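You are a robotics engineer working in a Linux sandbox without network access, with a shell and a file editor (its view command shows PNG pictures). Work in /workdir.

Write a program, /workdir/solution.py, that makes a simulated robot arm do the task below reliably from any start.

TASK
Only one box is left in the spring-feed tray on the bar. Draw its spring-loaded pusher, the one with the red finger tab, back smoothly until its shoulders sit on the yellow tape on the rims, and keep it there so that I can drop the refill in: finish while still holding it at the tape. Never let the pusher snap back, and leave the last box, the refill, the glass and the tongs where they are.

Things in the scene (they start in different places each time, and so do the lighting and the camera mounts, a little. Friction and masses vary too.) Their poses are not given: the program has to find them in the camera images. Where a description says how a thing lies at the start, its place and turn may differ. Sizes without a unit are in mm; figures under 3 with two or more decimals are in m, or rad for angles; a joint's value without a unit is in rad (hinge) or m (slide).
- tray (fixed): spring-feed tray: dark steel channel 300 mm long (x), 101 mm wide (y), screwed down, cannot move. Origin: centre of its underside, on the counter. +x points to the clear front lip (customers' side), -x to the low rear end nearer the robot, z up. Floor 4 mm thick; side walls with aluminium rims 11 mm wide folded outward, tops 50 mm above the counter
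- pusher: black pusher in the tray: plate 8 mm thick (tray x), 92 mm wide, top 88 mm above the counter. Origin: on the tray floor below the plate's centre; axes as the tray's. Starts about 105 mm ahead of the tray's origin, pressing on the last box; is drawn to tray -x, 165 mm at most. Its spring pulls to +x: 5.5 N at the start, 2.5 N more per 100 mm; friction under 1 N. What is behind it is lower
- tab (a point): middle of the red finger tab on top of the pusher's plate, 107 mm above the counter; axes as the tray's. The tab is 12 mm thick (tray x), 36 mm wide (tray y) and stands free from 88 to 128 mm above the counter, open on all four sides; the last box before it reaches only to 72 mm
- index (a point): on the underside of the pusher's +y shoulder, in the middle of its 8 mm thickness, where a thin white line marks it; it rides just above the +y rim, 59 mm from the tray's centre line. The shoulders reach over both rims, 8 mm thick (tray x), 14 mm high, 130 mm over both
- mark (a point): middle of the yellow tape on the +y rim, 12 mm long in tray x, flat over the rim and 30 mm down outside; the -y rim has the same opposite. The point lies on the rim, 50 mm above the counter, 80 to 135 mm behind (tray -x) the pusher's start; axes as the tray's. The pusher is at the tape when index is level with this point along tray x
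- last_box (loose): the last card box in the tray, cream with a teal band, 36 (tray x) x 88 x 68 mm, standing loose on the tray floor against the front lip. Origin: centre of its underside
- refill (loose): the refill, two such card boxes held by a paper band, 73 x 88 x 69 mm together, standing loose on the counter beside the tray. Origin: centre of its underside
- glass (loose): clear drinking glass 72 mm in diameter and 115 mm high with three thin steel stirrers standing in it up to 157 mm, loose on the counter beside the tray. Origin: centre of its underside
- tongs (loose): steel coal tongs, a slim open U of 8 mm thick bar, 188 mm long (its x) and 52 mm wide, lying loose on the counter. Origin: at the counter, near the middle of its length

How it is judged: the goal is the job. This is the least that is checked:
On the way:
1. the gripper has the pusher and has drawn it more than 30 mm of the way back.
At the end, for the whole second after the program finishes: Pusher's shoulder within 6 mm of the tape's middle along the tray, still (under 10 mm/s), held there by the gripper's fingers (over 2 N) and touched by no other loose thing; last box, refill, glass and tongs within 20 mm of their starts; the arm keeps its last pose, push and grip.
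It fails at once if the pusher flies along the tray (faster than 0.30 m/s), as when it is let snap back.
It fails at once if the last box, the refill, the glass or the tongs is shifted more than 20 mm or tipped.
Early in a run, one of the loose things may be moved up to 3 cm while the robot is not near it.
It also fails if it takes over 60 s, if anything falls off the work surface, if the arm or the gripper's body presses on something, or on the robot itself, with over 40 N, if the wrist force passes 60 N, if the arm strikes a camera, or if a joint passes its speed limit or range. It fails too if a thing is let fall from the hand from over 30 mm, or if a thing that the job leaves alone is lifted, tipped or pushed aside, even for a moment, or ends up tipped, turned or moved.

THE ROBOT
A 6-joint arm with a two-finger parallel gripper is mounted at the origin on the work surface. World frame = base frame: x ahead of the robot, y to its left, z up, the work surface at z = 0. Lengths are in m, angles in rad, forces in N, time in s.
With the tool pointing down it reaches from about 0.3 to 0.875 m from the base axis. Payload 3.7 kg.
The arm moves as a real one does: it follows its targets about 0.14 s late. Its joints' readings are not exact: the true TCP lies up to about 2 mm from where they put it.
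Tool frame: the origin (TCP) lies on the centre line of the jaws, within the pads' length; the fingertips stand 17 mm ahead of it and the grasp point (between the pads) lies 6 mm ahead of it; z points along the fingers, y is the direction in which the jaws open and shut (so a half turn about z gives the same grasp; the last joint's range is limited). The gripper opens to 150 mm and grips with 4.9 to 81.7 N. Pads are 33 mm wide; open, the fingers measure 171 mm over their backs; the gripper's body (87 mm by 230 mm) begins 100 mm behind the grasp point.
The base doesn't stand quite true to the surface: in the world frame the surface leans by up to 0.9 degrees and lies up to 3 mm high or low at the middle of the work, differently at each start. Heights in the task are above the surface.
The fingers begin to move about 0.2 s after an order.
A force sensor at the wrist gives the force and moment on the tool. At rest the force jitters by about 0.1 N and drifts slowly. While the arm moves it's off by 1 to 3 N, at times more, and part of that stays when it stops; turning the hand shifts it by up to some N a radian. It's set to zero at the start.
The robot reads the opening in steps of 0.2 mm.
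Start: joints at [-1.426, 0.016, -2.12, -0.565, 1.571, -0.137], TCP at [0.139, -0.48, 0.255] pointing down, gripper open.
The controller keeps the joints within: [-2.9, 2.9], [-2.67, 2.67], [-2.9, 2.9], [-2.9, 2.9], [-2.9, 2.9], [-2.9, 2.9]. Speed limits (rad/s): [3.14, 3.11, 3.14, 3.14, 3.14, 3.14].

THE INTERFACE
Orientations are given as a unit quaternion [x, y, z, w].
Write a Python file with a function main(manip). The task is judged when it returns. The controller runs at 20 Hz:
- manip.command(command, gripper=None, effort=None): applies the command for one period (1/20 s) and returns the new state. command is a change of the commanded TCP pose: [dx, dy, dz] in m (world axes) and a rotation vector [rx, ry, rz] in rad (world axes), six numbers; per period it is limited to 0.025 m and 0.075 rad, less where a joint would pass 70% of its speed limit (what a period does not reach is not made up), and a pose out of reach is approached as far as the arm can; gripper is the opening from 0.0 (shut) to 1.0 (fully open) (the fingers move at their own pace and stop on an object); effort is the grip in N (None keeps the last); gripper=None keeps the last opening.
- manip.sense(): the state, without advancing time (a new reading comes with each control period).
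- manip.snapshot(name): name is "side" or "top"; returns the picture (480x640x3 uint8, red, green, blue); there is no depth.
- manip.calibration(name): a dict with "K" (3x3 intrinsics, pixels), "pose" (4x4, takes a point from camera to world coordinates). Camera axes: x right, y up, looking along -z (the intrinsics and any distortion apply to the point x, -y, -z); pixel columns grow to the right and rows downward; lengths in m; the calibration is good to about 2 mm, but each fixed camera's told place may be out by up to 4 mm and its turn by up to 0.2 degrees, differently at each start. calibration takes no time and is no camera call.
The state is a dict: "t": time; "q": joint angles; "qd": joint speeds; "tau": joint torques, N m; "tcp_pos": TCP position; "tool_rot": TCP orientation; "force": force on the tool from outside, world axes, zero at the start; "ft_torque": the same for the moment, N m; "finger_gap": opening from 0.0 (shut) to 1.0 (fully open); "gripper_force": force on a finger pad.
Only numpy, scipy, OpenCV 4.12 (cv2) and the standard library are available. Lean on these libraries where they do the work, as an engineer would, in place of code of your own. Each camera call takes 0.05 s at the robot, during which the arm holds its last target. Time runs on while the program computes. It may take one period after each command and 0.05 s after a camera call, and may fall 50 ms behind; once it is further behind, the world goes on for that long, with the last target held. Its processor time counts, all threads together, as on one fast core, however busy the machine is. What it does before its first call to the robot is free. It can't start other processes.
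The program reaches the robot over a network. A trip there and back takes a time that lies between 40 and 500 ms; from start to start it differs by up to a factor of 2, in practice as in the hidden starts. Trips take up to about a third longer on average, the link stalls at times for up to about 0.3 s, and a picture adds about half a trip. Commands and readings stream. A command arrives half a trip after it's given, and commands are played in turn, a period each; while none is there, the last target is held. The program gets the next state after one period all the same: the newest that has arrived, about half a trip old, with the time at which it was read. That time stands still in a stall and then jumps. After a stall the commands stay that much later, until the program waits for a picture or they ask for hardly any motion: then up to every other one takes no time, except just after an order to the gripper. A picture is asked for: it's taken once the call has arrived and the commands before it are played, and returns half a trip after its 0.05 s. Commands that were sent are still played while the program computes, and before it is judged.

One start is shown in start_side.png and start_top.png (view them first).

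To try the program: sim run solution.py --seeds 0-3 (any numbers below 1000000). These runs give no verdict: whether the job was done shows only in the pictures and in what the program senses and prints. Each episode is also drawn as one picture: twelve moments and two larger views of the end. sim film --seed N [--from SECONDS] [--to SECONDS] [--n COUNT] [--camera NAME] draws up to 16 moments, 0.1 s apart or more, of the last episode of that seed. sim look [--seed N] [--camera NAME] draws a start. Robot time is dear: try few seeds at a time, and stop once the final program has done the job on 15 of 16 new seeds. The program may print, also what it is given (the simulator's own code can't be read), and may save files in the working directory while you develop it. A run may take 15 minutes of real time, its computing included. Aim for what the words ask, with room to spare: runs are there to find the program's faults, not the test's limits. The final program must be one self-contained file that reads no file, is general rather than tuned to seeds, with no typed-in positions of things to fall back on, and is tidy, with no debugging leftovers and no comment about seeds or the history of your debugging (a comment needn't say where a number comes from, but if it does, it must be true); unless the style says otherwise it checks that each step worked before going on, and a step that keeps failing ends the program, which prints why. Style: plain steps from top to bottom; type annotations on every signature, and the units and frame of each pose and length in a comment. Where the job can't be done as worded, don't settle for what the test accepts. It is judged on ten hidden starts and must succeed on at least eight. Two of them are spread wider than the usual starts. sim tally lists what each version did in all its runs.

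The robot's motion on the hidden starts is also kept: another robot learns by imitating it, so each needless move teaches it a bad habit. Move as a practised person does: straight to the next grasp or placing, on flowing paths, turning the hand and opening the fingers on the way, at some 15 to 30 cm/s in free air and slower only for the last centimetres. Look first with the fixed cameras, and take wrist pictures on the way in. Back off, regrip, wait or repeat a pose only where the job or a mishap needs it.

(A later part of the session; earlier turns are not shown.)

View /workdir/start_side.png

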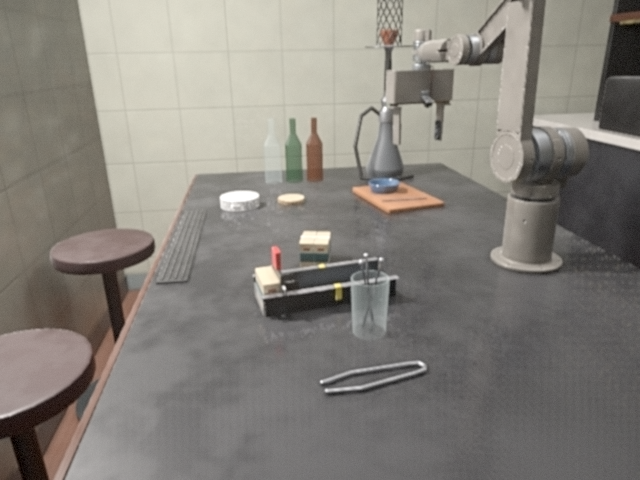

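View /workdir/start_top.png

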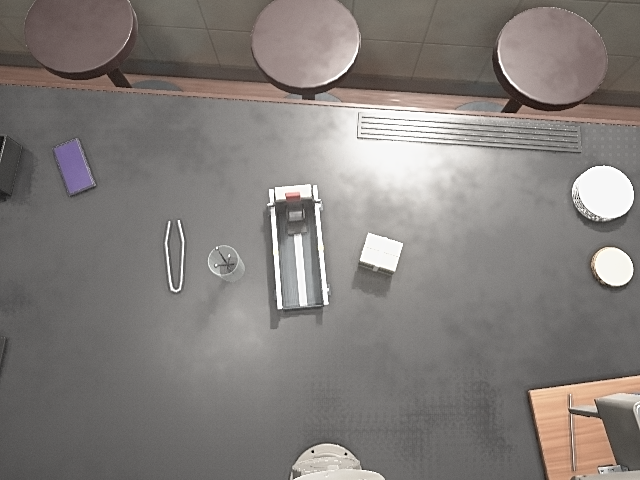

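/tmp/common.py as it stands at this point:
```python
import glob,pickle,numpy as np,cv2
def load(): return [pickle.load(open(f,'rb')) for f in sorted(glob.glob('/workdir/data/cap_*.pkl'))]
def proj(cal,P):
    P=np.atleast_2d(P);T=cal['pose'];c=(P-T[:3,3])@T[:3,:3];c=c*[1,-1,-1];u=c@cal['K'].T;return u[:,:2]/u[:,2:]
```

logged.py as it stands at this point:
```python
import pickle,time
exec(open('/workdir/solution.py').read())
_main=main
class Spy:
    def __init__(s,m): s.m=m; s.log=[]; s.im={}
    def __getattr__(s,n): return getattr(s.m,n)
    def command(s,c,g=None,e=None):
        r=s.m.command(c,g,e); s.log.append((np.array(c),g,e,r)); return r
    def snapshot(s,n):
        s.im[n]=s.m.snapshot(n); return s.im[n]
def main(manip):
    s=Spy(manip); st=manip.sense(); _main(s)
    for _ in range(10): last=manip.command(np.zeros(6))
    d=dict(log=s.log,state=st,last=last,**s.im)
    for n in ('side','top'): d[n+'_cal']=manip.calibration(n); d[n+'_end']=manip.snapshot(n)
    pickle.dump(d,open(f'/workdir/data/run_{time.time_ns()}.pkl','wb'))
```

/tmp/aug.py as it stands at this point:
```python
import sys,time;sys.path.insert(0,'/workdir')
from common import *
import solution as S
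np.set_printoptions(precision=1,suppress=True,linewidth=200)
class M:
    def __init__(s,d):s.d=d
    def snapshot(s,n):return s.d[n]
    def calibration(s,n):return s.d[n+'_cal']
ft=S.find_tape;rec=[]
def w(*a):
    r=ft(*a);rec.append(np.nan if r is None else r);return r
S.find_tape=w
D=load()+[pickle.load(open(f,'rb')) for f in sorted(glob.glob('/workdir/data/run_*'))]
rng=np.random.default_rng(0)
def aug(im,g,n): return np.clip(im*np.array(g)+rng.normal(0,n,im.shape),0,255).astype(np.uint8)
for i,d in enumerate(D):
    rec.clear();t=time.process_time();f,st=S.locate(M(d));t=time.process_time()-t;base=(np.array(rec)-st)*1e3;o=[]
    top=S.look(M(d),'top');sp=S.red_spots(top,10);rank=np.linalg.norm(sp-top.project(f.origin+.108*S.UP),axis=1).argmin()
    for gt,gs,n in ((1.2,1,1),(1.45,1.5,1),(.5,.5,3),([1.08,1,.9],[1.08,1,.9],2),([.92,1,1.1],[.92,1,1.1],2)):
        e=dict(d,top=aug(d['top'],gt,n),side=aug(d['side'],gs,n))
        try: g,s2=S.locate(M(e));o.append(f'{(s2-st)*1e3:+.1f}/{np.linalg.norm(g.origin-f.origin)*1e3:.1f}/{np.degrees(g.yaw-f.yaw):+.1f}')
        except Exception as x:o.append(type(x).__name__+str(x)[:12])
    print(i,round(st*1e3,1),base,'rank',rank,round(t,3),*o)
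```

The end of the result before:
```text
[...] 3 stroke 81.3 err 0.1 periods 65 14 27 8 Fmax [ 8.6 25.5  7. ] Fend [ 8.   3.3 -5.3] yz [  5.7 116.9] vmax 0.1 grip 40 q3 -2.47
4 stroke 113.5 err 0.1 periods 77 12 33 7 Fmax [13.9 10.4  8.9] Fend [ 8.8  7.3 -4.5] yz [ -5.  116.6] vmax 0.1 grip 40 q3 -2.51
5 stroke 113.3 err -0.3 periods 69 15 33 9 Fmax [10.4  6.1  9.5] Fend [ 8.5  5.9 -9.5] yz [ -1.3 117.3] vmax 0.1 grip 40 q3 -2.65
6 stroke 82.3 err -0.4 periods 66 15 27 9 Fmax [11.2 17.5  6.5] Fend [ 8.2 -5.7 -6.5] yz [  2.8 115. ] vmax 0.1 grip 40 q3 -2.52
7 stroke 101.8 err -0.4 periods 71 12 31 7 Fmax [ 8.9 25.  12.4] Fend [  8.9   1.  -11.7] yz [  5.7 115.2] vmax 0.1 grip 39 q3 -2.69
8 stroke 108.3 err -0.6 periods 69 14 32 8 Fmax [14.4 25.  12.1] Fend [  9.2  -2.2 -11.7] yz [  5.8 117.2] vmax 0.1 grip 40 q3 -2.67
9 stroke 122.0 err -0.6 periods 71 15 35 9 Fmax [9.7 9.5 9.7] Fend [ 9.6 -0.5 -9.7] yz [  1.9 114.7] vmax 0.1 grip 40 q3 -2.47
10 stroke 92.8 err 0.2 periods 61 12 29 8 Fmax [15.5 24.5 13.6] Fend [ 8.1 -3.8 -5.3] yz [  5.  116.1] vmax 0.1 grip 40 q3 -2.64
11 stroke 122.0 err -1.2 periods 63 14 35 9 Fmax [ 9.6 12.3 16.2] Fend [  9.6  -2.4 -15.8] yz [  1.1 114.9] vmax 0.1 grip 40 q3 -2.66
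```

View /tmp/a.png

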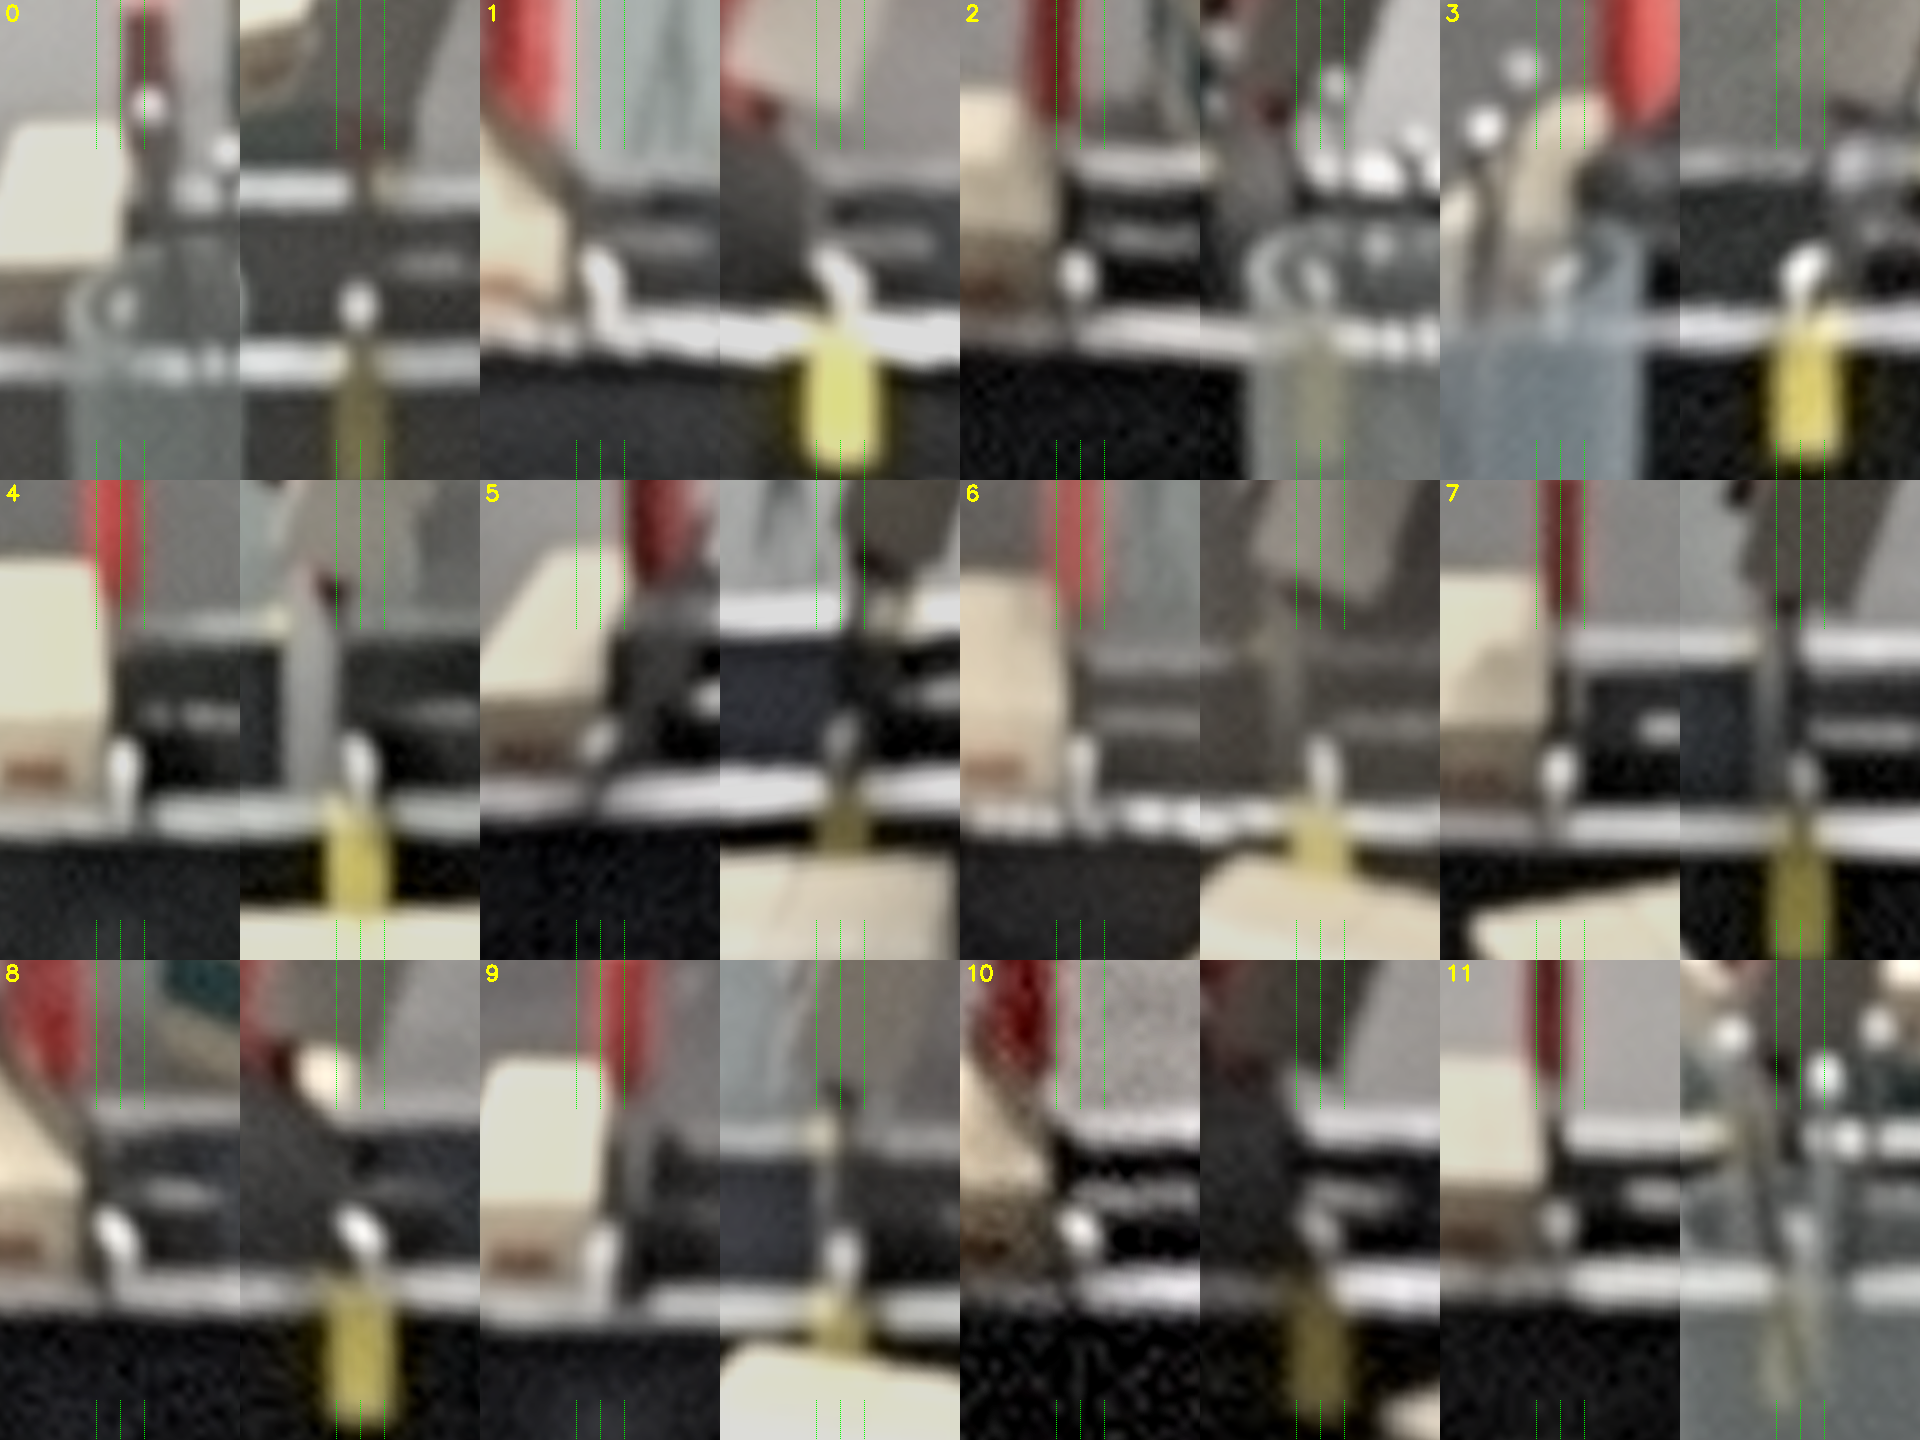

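```bash
cd /workdir; sim run solution.py --seeds 112-115; cd /tmp; python3 -c "
from common import *
t=[]
for fn in sorted(glob.glob('/workdir/data/run_*'))[-12:]:
    d=pickle.load(open(fn,'rb'));a,b=[cv2.cvtColor(d[k][170:400,190:460],cv2.COLOR_RGB2GRAY) for k in('side','side_end')]
    t.append(cv2.resize(np.dstack([a,a,b]),None,fx=1.7,fy=1.7))
cv2.imwrite('a.png',np.vstack([np.hstack(t[k:k+4]) for k in (0,4,8)]))
fs=[glob.glob(f'/workdir/pics/film_*_{s}.png')[0] for s in range(112,116)]
im=[cv2.imread(f) for f in fs]
cv2.imwrite('b.png',np.vstack([np.hstack([cv2.resize(i[0:225,0:300],(450,338))[0:338],cv2.resize(i[750:1050,120:480],(406,338)),cv2.resize(i[830:1020,780:1080],(534,338),interpolation=2)]) for i in im]))
"
```

View /tmp/a.png

View /tmp/b.png

```text
seed 112: ran (8.61 s)
  peaks (forces smoothed over 0.04 s; joint_speed as a share of its limit): {'wrist_N': 32.85, 'joint_speed': 0.26}
  printed:
    Holding the pusher at the tape, 130 mm back.
seed 113: ran (8.08 s)
  peaks (forces smoothed over 0.04 s; joint_speed as a share of its limit): {'wrist_N': 12.54, 'joint_speed': 0.27}
  printed:
    Holding the pusher at the tape, 109 mm back.
seed 114: ran (7.82 s)
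  peaks (forces smoothed over 0.04 s; joint_speed as a share of its limit): {'wrist_N': 21.96, 'joint_speed': 0.28}
  printed:
    Holding the pusher at the tape, 103 mm back.
seed 115: ran (8.7 s)
  peaks (forces smoothed over 0.04 s; joint_speed as a share of its limit): {'wrist_N': 16.98, 'joint_speed': 0.23}
  printed:
    Holding the pusher at the tape, 139 mm back.
seed 112 drawn, picture: /workdir/pics/film_47_112.png
seed 113 drawn, picture: /workdir/pics/film_47_113.png
seed 114 drawn, picture: /workdir/pics/film_47_114.png
seed 115 drawn, picture: /workdir/pics/film_47_115.png
4 run
```

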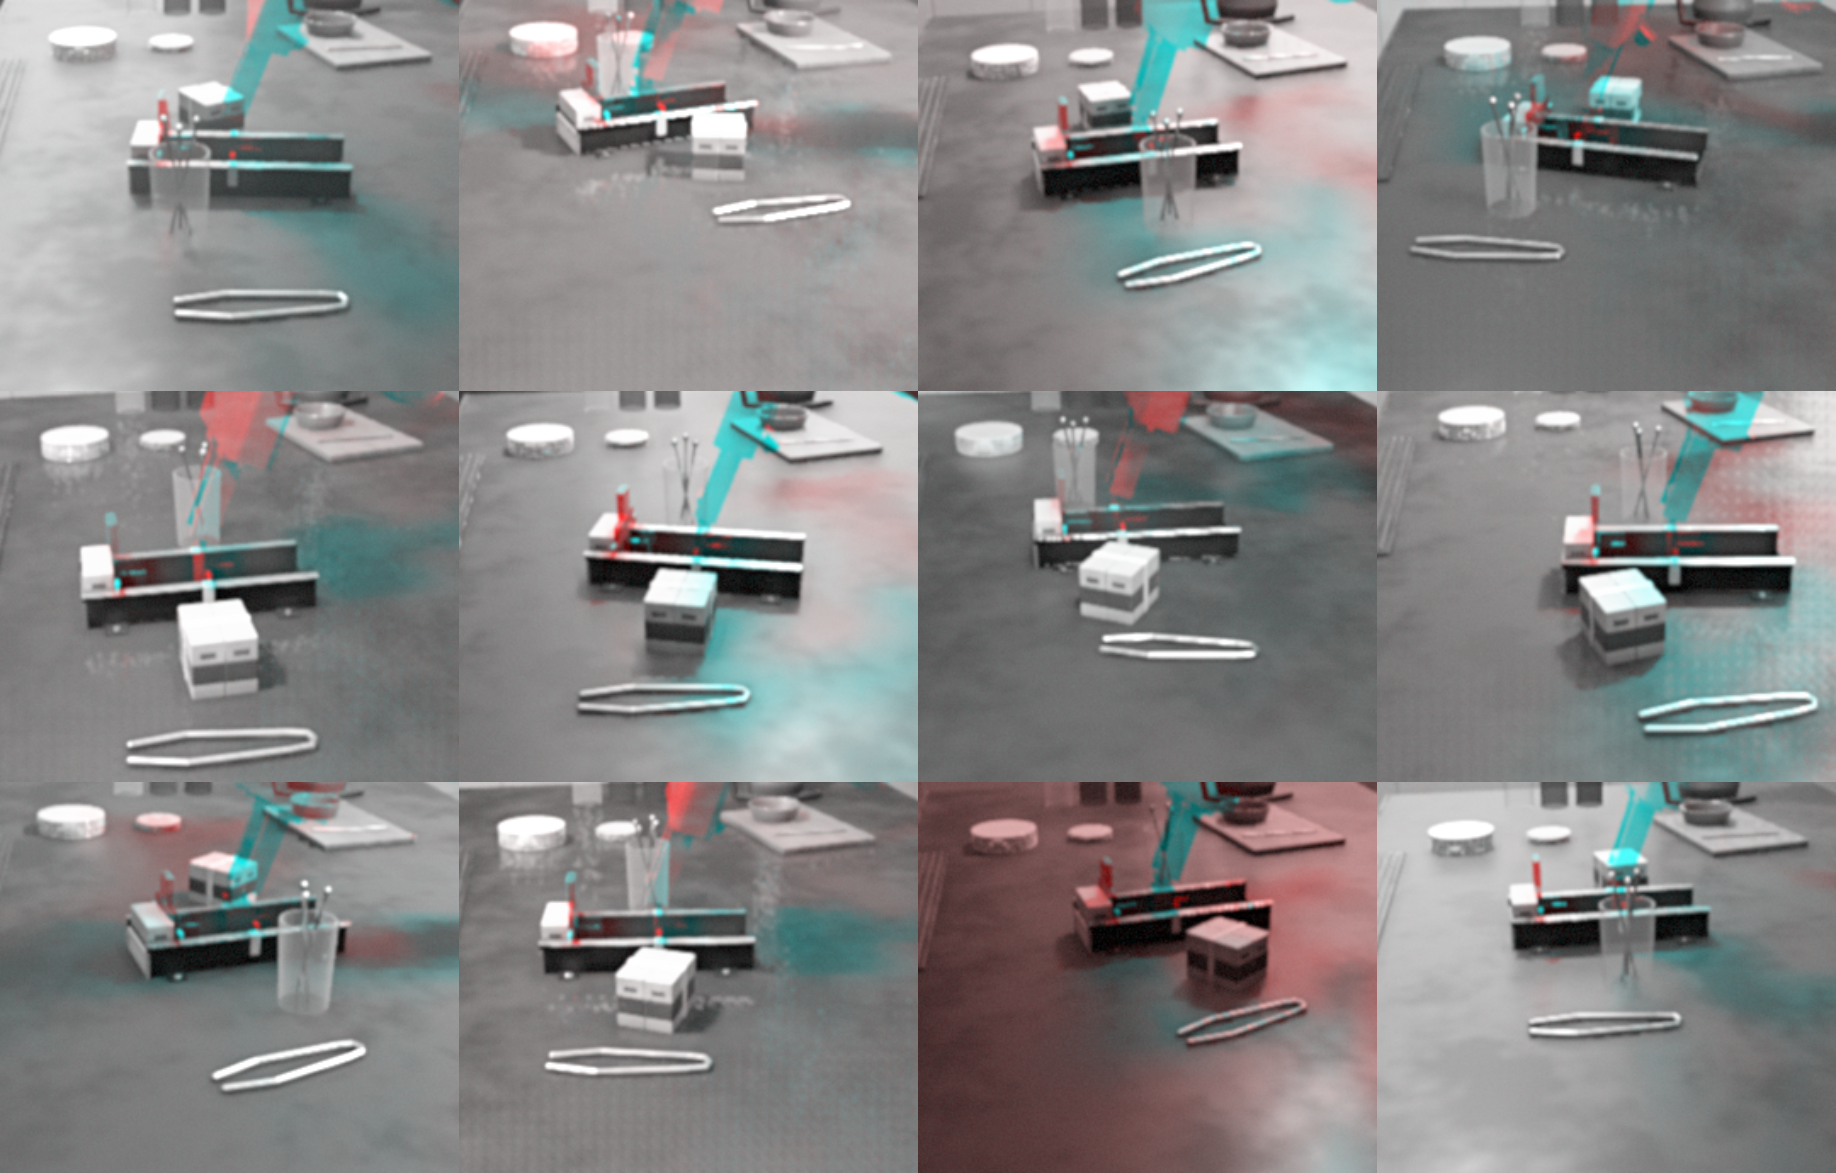

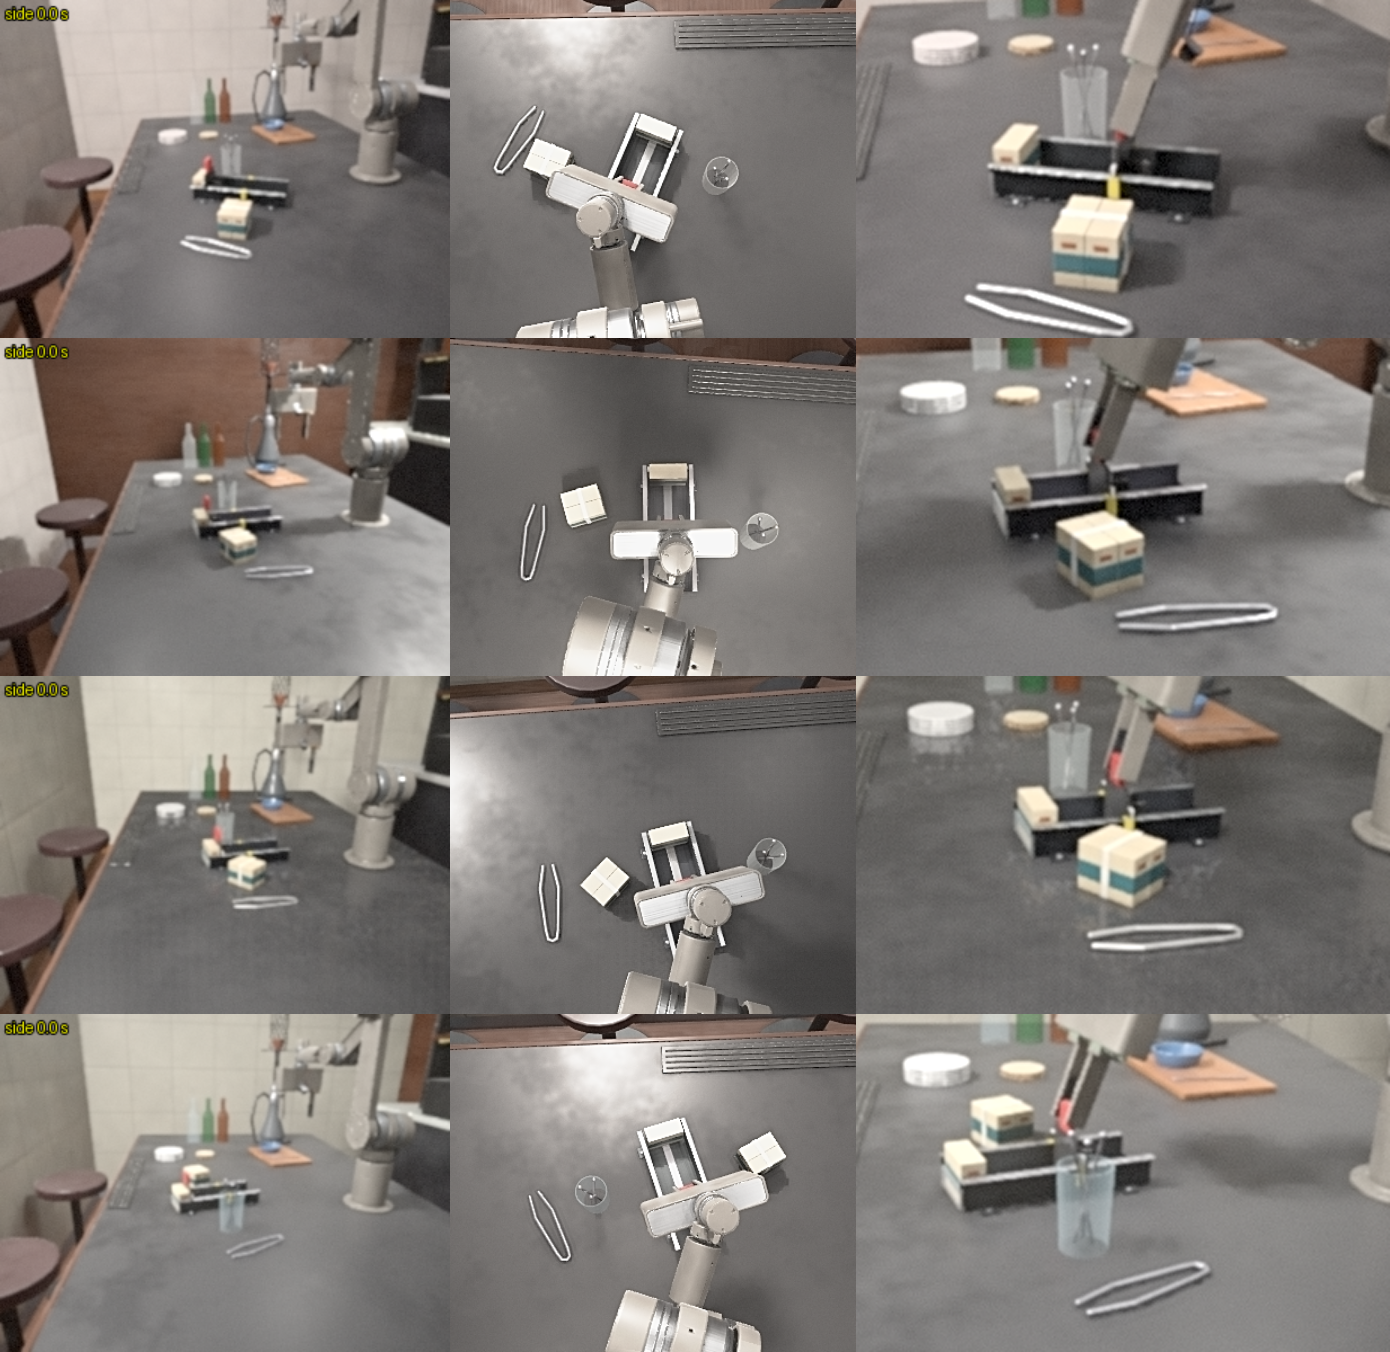

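```bash
cd /workdir; sim run logged.py --seeds 115 | grep -v drawn; sim run logged.py --seeds 112 | grep -v drawn; cd /tmp; python3 ev.py 2; python3 aug.py | tail -14 | cut -c1-70; python3 -c "
import sys;sys.path.insert(0,'/workdir')
exec(open('ev.py').read().split('tiles=[]')[0])
fs=sorted(glob.glob('/workdir/data/run_*'))
d=pickle.load(open(fs[-2],'rb'));f,st=S.locate(M(d));top=S.look(M(d),'top')
G=f.grid(np.arange(.06,-.27,-.00025),np.arange(-.08,.08,.00025),.05);t=cv2.remap(d['top'],top.project(G).astype(np.float32),None,2)[...,::-1].copy()
for x in (240,240+int(st*4000)): t[::4,x]=(0,255,0)
a=cv2.imread('a.png')[:,:1320];cv2.imwrite('a.png',np.vstack([a,t[:,:1320]]))
d=pickle.load(open(fs[-1],'rb'));f,st=S.locate(M(d));A=np.array([f.ahead,f.left,S.UP])
for c,g,e,s in d['log'][-62:-25]: print(round(s['t'],2),e,A@(s['tcp_pos']-f.origin)*1e3,A@s['force'],round(s['finger_gap']*150,1),round(s['gripper_force']))
"
```

View /tmp/a.png

```text
seed 115: ran (9.89 s)
  peaks (forces smoothed over 0.04 s; joint_speed as a share of its limit): {'wrist_N': 16.98, 'joint_speed': 0.23}
  printed:
    Holding the pusher at the tape, 139 mm back.
1 run
seed 112: ran (9.75 s)
  peaks (forces smoothed over 0.04 s; joint_speed as a share of its limit): {'wrist_N': 32.85, 'joint_speed': 0.26}
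  printed:
    Holding the pusher at the tape, 130 mm back.
1 run
0 stroke 138.5 err 0.5 periods 69 14 38 8 Fmax [10.2  9.3  7.1] Fend [ 9.5 -3.7 -4.6] yz [  3.3 116.5] vmax 0.1 grip 40 q3 -2.54
1 stroke 129.5 err -0.2 periods 72 14 36 8 Fmax [19.5 21.9 17. ] Fend [ 10.    9.9 -11.7] yz [ -5.8 114.6] vmax 0.1 grip 40 q3 -2.6
28 97.3 [-1.  -1.3  0.   0.   0. ] rank 0 0.034 -0.3/0.2/-0.0 StepFail
29 87.8 [-0.8  0.   0.3  1.   0. ] rank 0 0.039 +0.0/0.1/-0.0 StepFail
30 117.3 [ 0.3  1.3 -0.8  0.  -0.3] rank 0 0.035 -0.5/0.1/-0.0 +0.0/1.
31 81.3 [-0.8 -1.   0.3  0.   1.5] rank 0 0.039 +0.3/0.2/-0.0 +2.0/1.8
32 113.5 [ 0.8  0.3 -0.3  0.  -0.8] rank 0 0.036 -0.3/0.2/+0.1 +2.0/1.
33 113.3 [ 0.  -0.3  0.5  0.   0.8] rank 0 0.04 +0.3/0.1/+0.0 +0.8/0.6
34 82.3 [ 0.3  0.  -0.3 -0.3  0. ] rank 0 0.033 +0.0/0.6/-0.0 StepFail
35 101.8 [-0.3 -0.5  0.3  0.   0. ] rank 0 0.04 +0.3/0.3/-0.0 +0.5/2.1
36 108.3 [-2.5 -1.8  0.   0.5  0. ] rank 0 0.033 +0.0/0.0/+0.0 +0.3/0.
37 122.0 [-0.5 -1.   0.   0.   0. ] rank 0 0.041 -0.5/0.2/+0.0 StepFai
38 92.8 [-0.3 -0.3  0.8  0.3  0. ] rank 0 0.034 +0.5/0.1/-0.0 +0.0/0.3
39 122.0 [ 0.3  0.  -2.5  0.8 -3.5] rank 0 0.043 -2.5/0.1/-0.0 -1.3/0.
40 138.5 [-2.5 -2.   0.   2.3  0.8] rank 0 0.032 +0.8/0.1/+0.0 -4.7/3.
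41 129.5 [ 1.5  0.5  0.  -1.  -1. ] rank 0 0.04 -1.0/0.1/+0.0 +1.8/1.0
4.01 None [-21.   -0.2 149.7] [ 0.8  0.7 -0.9] 70.0 0
4.08 None [-17.5   0.1 140. ] [ 0.9  0.2 -0.4] 70.0 0
4.11 None [-16.    0.2 135.9] [ 0.8  0.3 -0.3] 70.0 0
4.17 None [-13.5   0.3 129. ] [ 0.1 -0.1  0.2] 70.0 0
4.22 None [-12.    0.3 125. ] [ 0.1 -0.1  0.2] 70.0 0
4.28 12.0 [-10.6   0.3 122. ] [ 0.4  0.1 -0.1] 70.0 0
4.3 None [-10.    0.2 120.8] [ 0.9 -0.2  0.2] 70.0 0
4.38 None [ -8.5   0.1 118.4] [ 0.2 -0.   0. ] 70.0 0
4.41 None [ -8.    0.  117.7] [ 0.5 -0.  -0.2] 70.0 0
4.47 None [ -7.4  -0.1 117. ] [ 0.4  0.1 -0.2] 70.0 0
4.52 None [ -7.1  -0.1 116.7] [ 0.2 -0.1  0. ] 70.0 0
4.56 None [ -7.   -0.2 116.6] [0.2 0.  0.3] 70.0 0
4.62 None [ -6.8  -0.2 116.6] [ 0.4  0.  -0.1] 70.0 0
4.67 None [ -6.8  -0.3 116.5] [-0.1  0.1  0.2] 69.4 0
4.71 None [ -6.7  -0.3 116.4] [ 0.2 -0.1  0.1] 66.1 0
4.78 None [ -6.7  -0.3 116.2] [0.5 0.2 0.2] 56.4 0
4.82 None [ -6.7  -0.4 116.1] [0.2 0.  0.1] 49.5 0
4.87 None [ -6.3  -2.9 115.8] [-17.5 -21.9   7.9] 41.0 11
4.92 None [ -6.   -5.3 115.6] [-15.1 -19.   15.3] 36.1 12
4.97 40.0 [ -6.   -5.3 115.6] [-15.6 -20.5  14.4] 36.1 12
5.02 40.0 [ -6.   -5.3 115.6] [-17.2 -20.2  15.5] 36.1 12
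5.08 40.0 [ -6.   -5.3 115.6] [-16.6 -20.5  15.8] 36.1 12
5.12 40.0 [ -6.   -5.3 115.6] [-17.  -20.3  15.4] 36.1 12
5.17 40.0 [ -6.   -5.3 115.6] [-18.2 -21.5  16.2] 36.0 40
5.21 40.0 [ -6.   -5.3 115.6] [-19.5 -21.3  17. ] 35.8 40
5.28 40.0 [ -6.   -5.4 115.6] [-15.9 -18.2  14.5] 35.8 40
5.3 40.0 [ -6.   -5.4 115.6] [-14.3 -16.4  13.2] 35.8 40
5.38 40.0 [ -6.1  -5.6 115.6] [ -2.4 -10.4   4.5] 35.8 40
5.42 40.0 [ -6.4  -5.6 115.7] [ 6.5 -5.9 -2.7] 35.8 40
5.47 40.0 [ -7.   -5.7 115.7] [ 6.8 -3.6 -2.6] 35.8 40
5.51 40.0 [ -8.3  -5.8 115.7] [ 6.7 -0.4 -3.5] 35.8 40
5.58 40.0 [-11.6  -5.8 115.7] [ 7.3  1.9 -3.7] 35.8 40
5.62 40.0 [-15.1  -5.8 115.7] [ 7.3  2.1 -3.8] 35.8 40
5.67 40.0 [-18.4  -5.8 115.6] [ 7.6  2.4 -3.4] 35.8 40
5.72 40.0 [-22.9  -5.9 115.6] [ 7.   3.1 -4.4] 35.8 40
5.78 40.0 [-28.5  -5.9 115.5] [ 7.4  4.7 -4.5] 35.8 40
5.82 40.0 [-32.7  -5.9 115.5] [ 7.3  3.9 -4.8] 35.8 40
```

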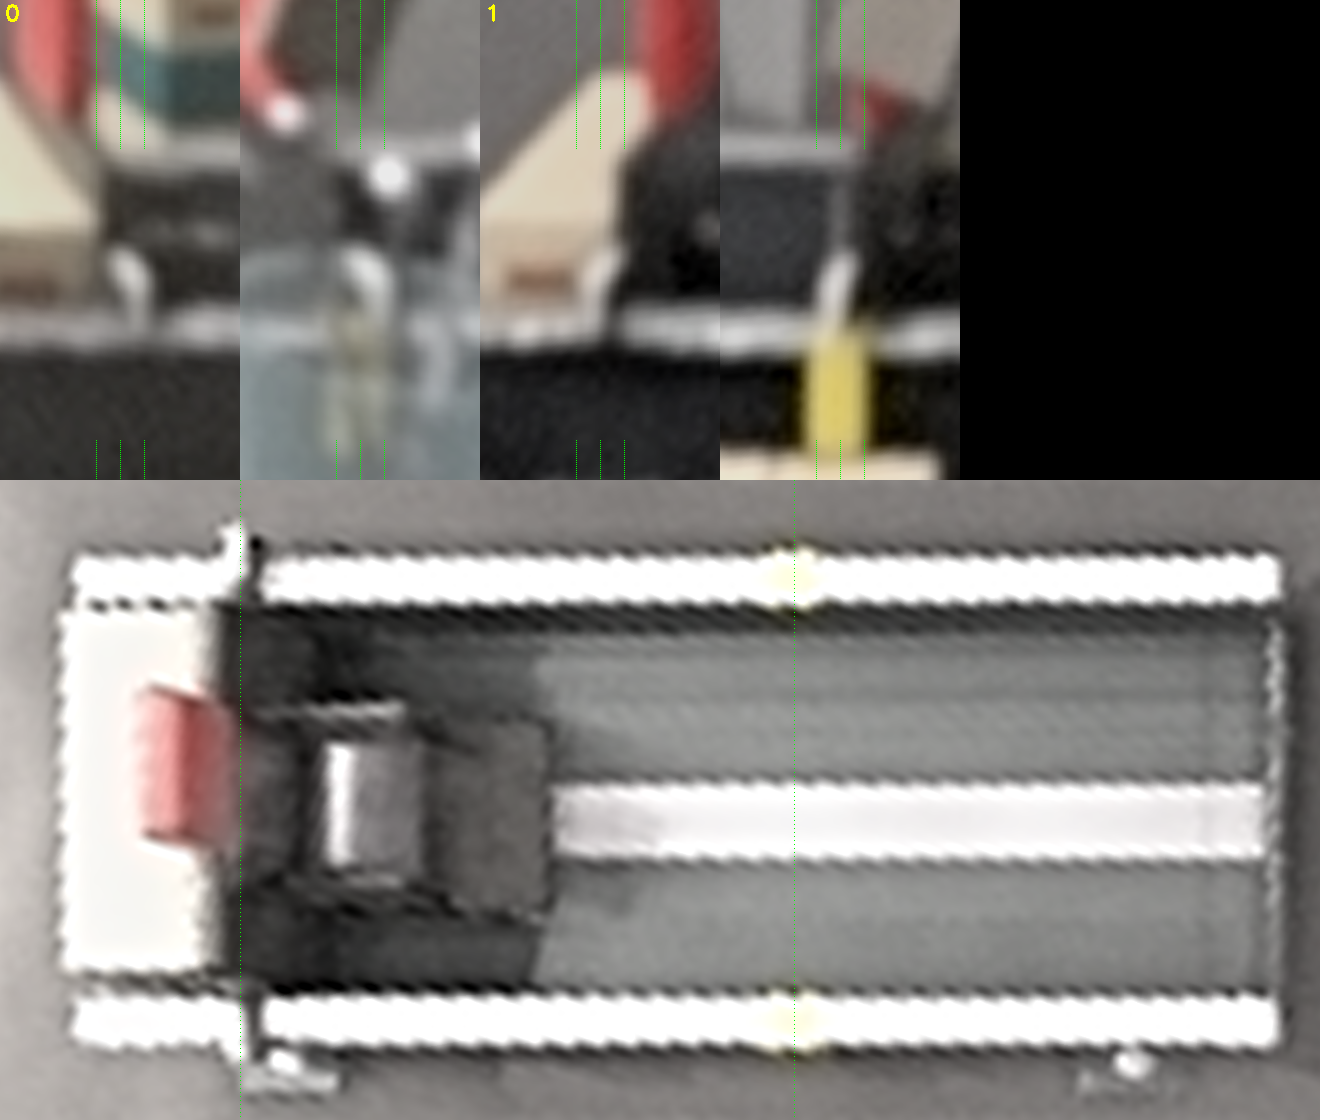

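```bash
cd /tmp; cat > q.py <<'E'
exec(open('aug.py').read().split('D=load()')[0])
from scipy import ndimage as ndi
rows=[]
for fn in sorted(glob.glob('/workdir/data/run_*')):
    d=pickle.load(open(fn,'rb'));rec.clear();f,st=S.locate(M(d));r=np.array(rec)
    g=S.Frame(S.find_tab(S.look(M(d),'side'),f)-S.TAB_Z*S.UP,f.yaw)
    v=S.look(M(dict(d,side=d['side_end'])),'side');xs=np.arange(-.012,.012,.0001)
    b=v.sample(v.brightness(),g.grid(xs-st,.0595,np.linspace(.060,.068,9))).mean(0);xb=xs[ndi.gaussian_filter1d(b,15)[60:-60].argmax()+60]
    y=v.sample(v.yellowness(),g.grid(xs-st,.061,np.linspace(.034,.044,9))).mean(0);xt=xs[ndi.gaussian_filter1d(y,30).argmax()]
    trav=-((d['last']['tcp_pos']-f.origin)@f.ahead+S.GRIP_BACK)
    true=trav+(xb-xt);ray=g.origin-v.pose[:3,3]
    rows.append([np.degrees(np.arctan2(ray@f.ahead,-ray@f.left)),(xb-xt)*1e3,true*1e3,(np.nanmean(r[:2])-true)*1e3,(np.nanmedian(r[2:])-true)*1e3]);print(np.array(rows[-1]))
a=np.array(rows)
for w in (1,.75,.67,.5,0):
    e=w*a[:,3]+(1-w)*a[:,4];print(w,e.mean().round(2),e.std().round(2),np.abs(e).max().round(2))
E
python3 q.py
```

```text
[-0.4 -0.5 97.   0.7 -0.3]
[-9.9 -2.1 89.6  2.   1.4]
[  9.4   1.2 103.7  -2.4  -0.2]
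[ 6.2  0.  97.2 -1.1  0. ]
[-18.6  -2.1  86.    1.4   2. ]
[ -6.5   0.1 118.2  -0.2  -1.2]
[19.5  1.9 83.1 -2.7 -1.6]
[ -1.8  -0.6 112.8   1.2   0.4]
[ 13.8   3.1 116.6  -3.5  -2.9]
[-1.4 -0.9 81.8  0.6  0.2]
[  0.8  -1.  101.2   0.2   0.6]
[-17.   -2.1 106.7  -0.6   1.5]
[  5.8  -0.8 121.8  -0.6   0.2]
[-13.7  -2.   90.6   1.9   2.4]
[ -2.9  -4.8 118.4   3.7   1.1]
[-16.3  -2.8 135.2   1.    4. ]
[ 19.    0.7 130.4   0.1  -1.9]
1 0.11 1.78 3.72
0.75 0.17 1.64 3.34
0.67 0.19 1.6 3.29
0.5 0.23 1.56 3.18
0 0.35 1.65 4.04
```

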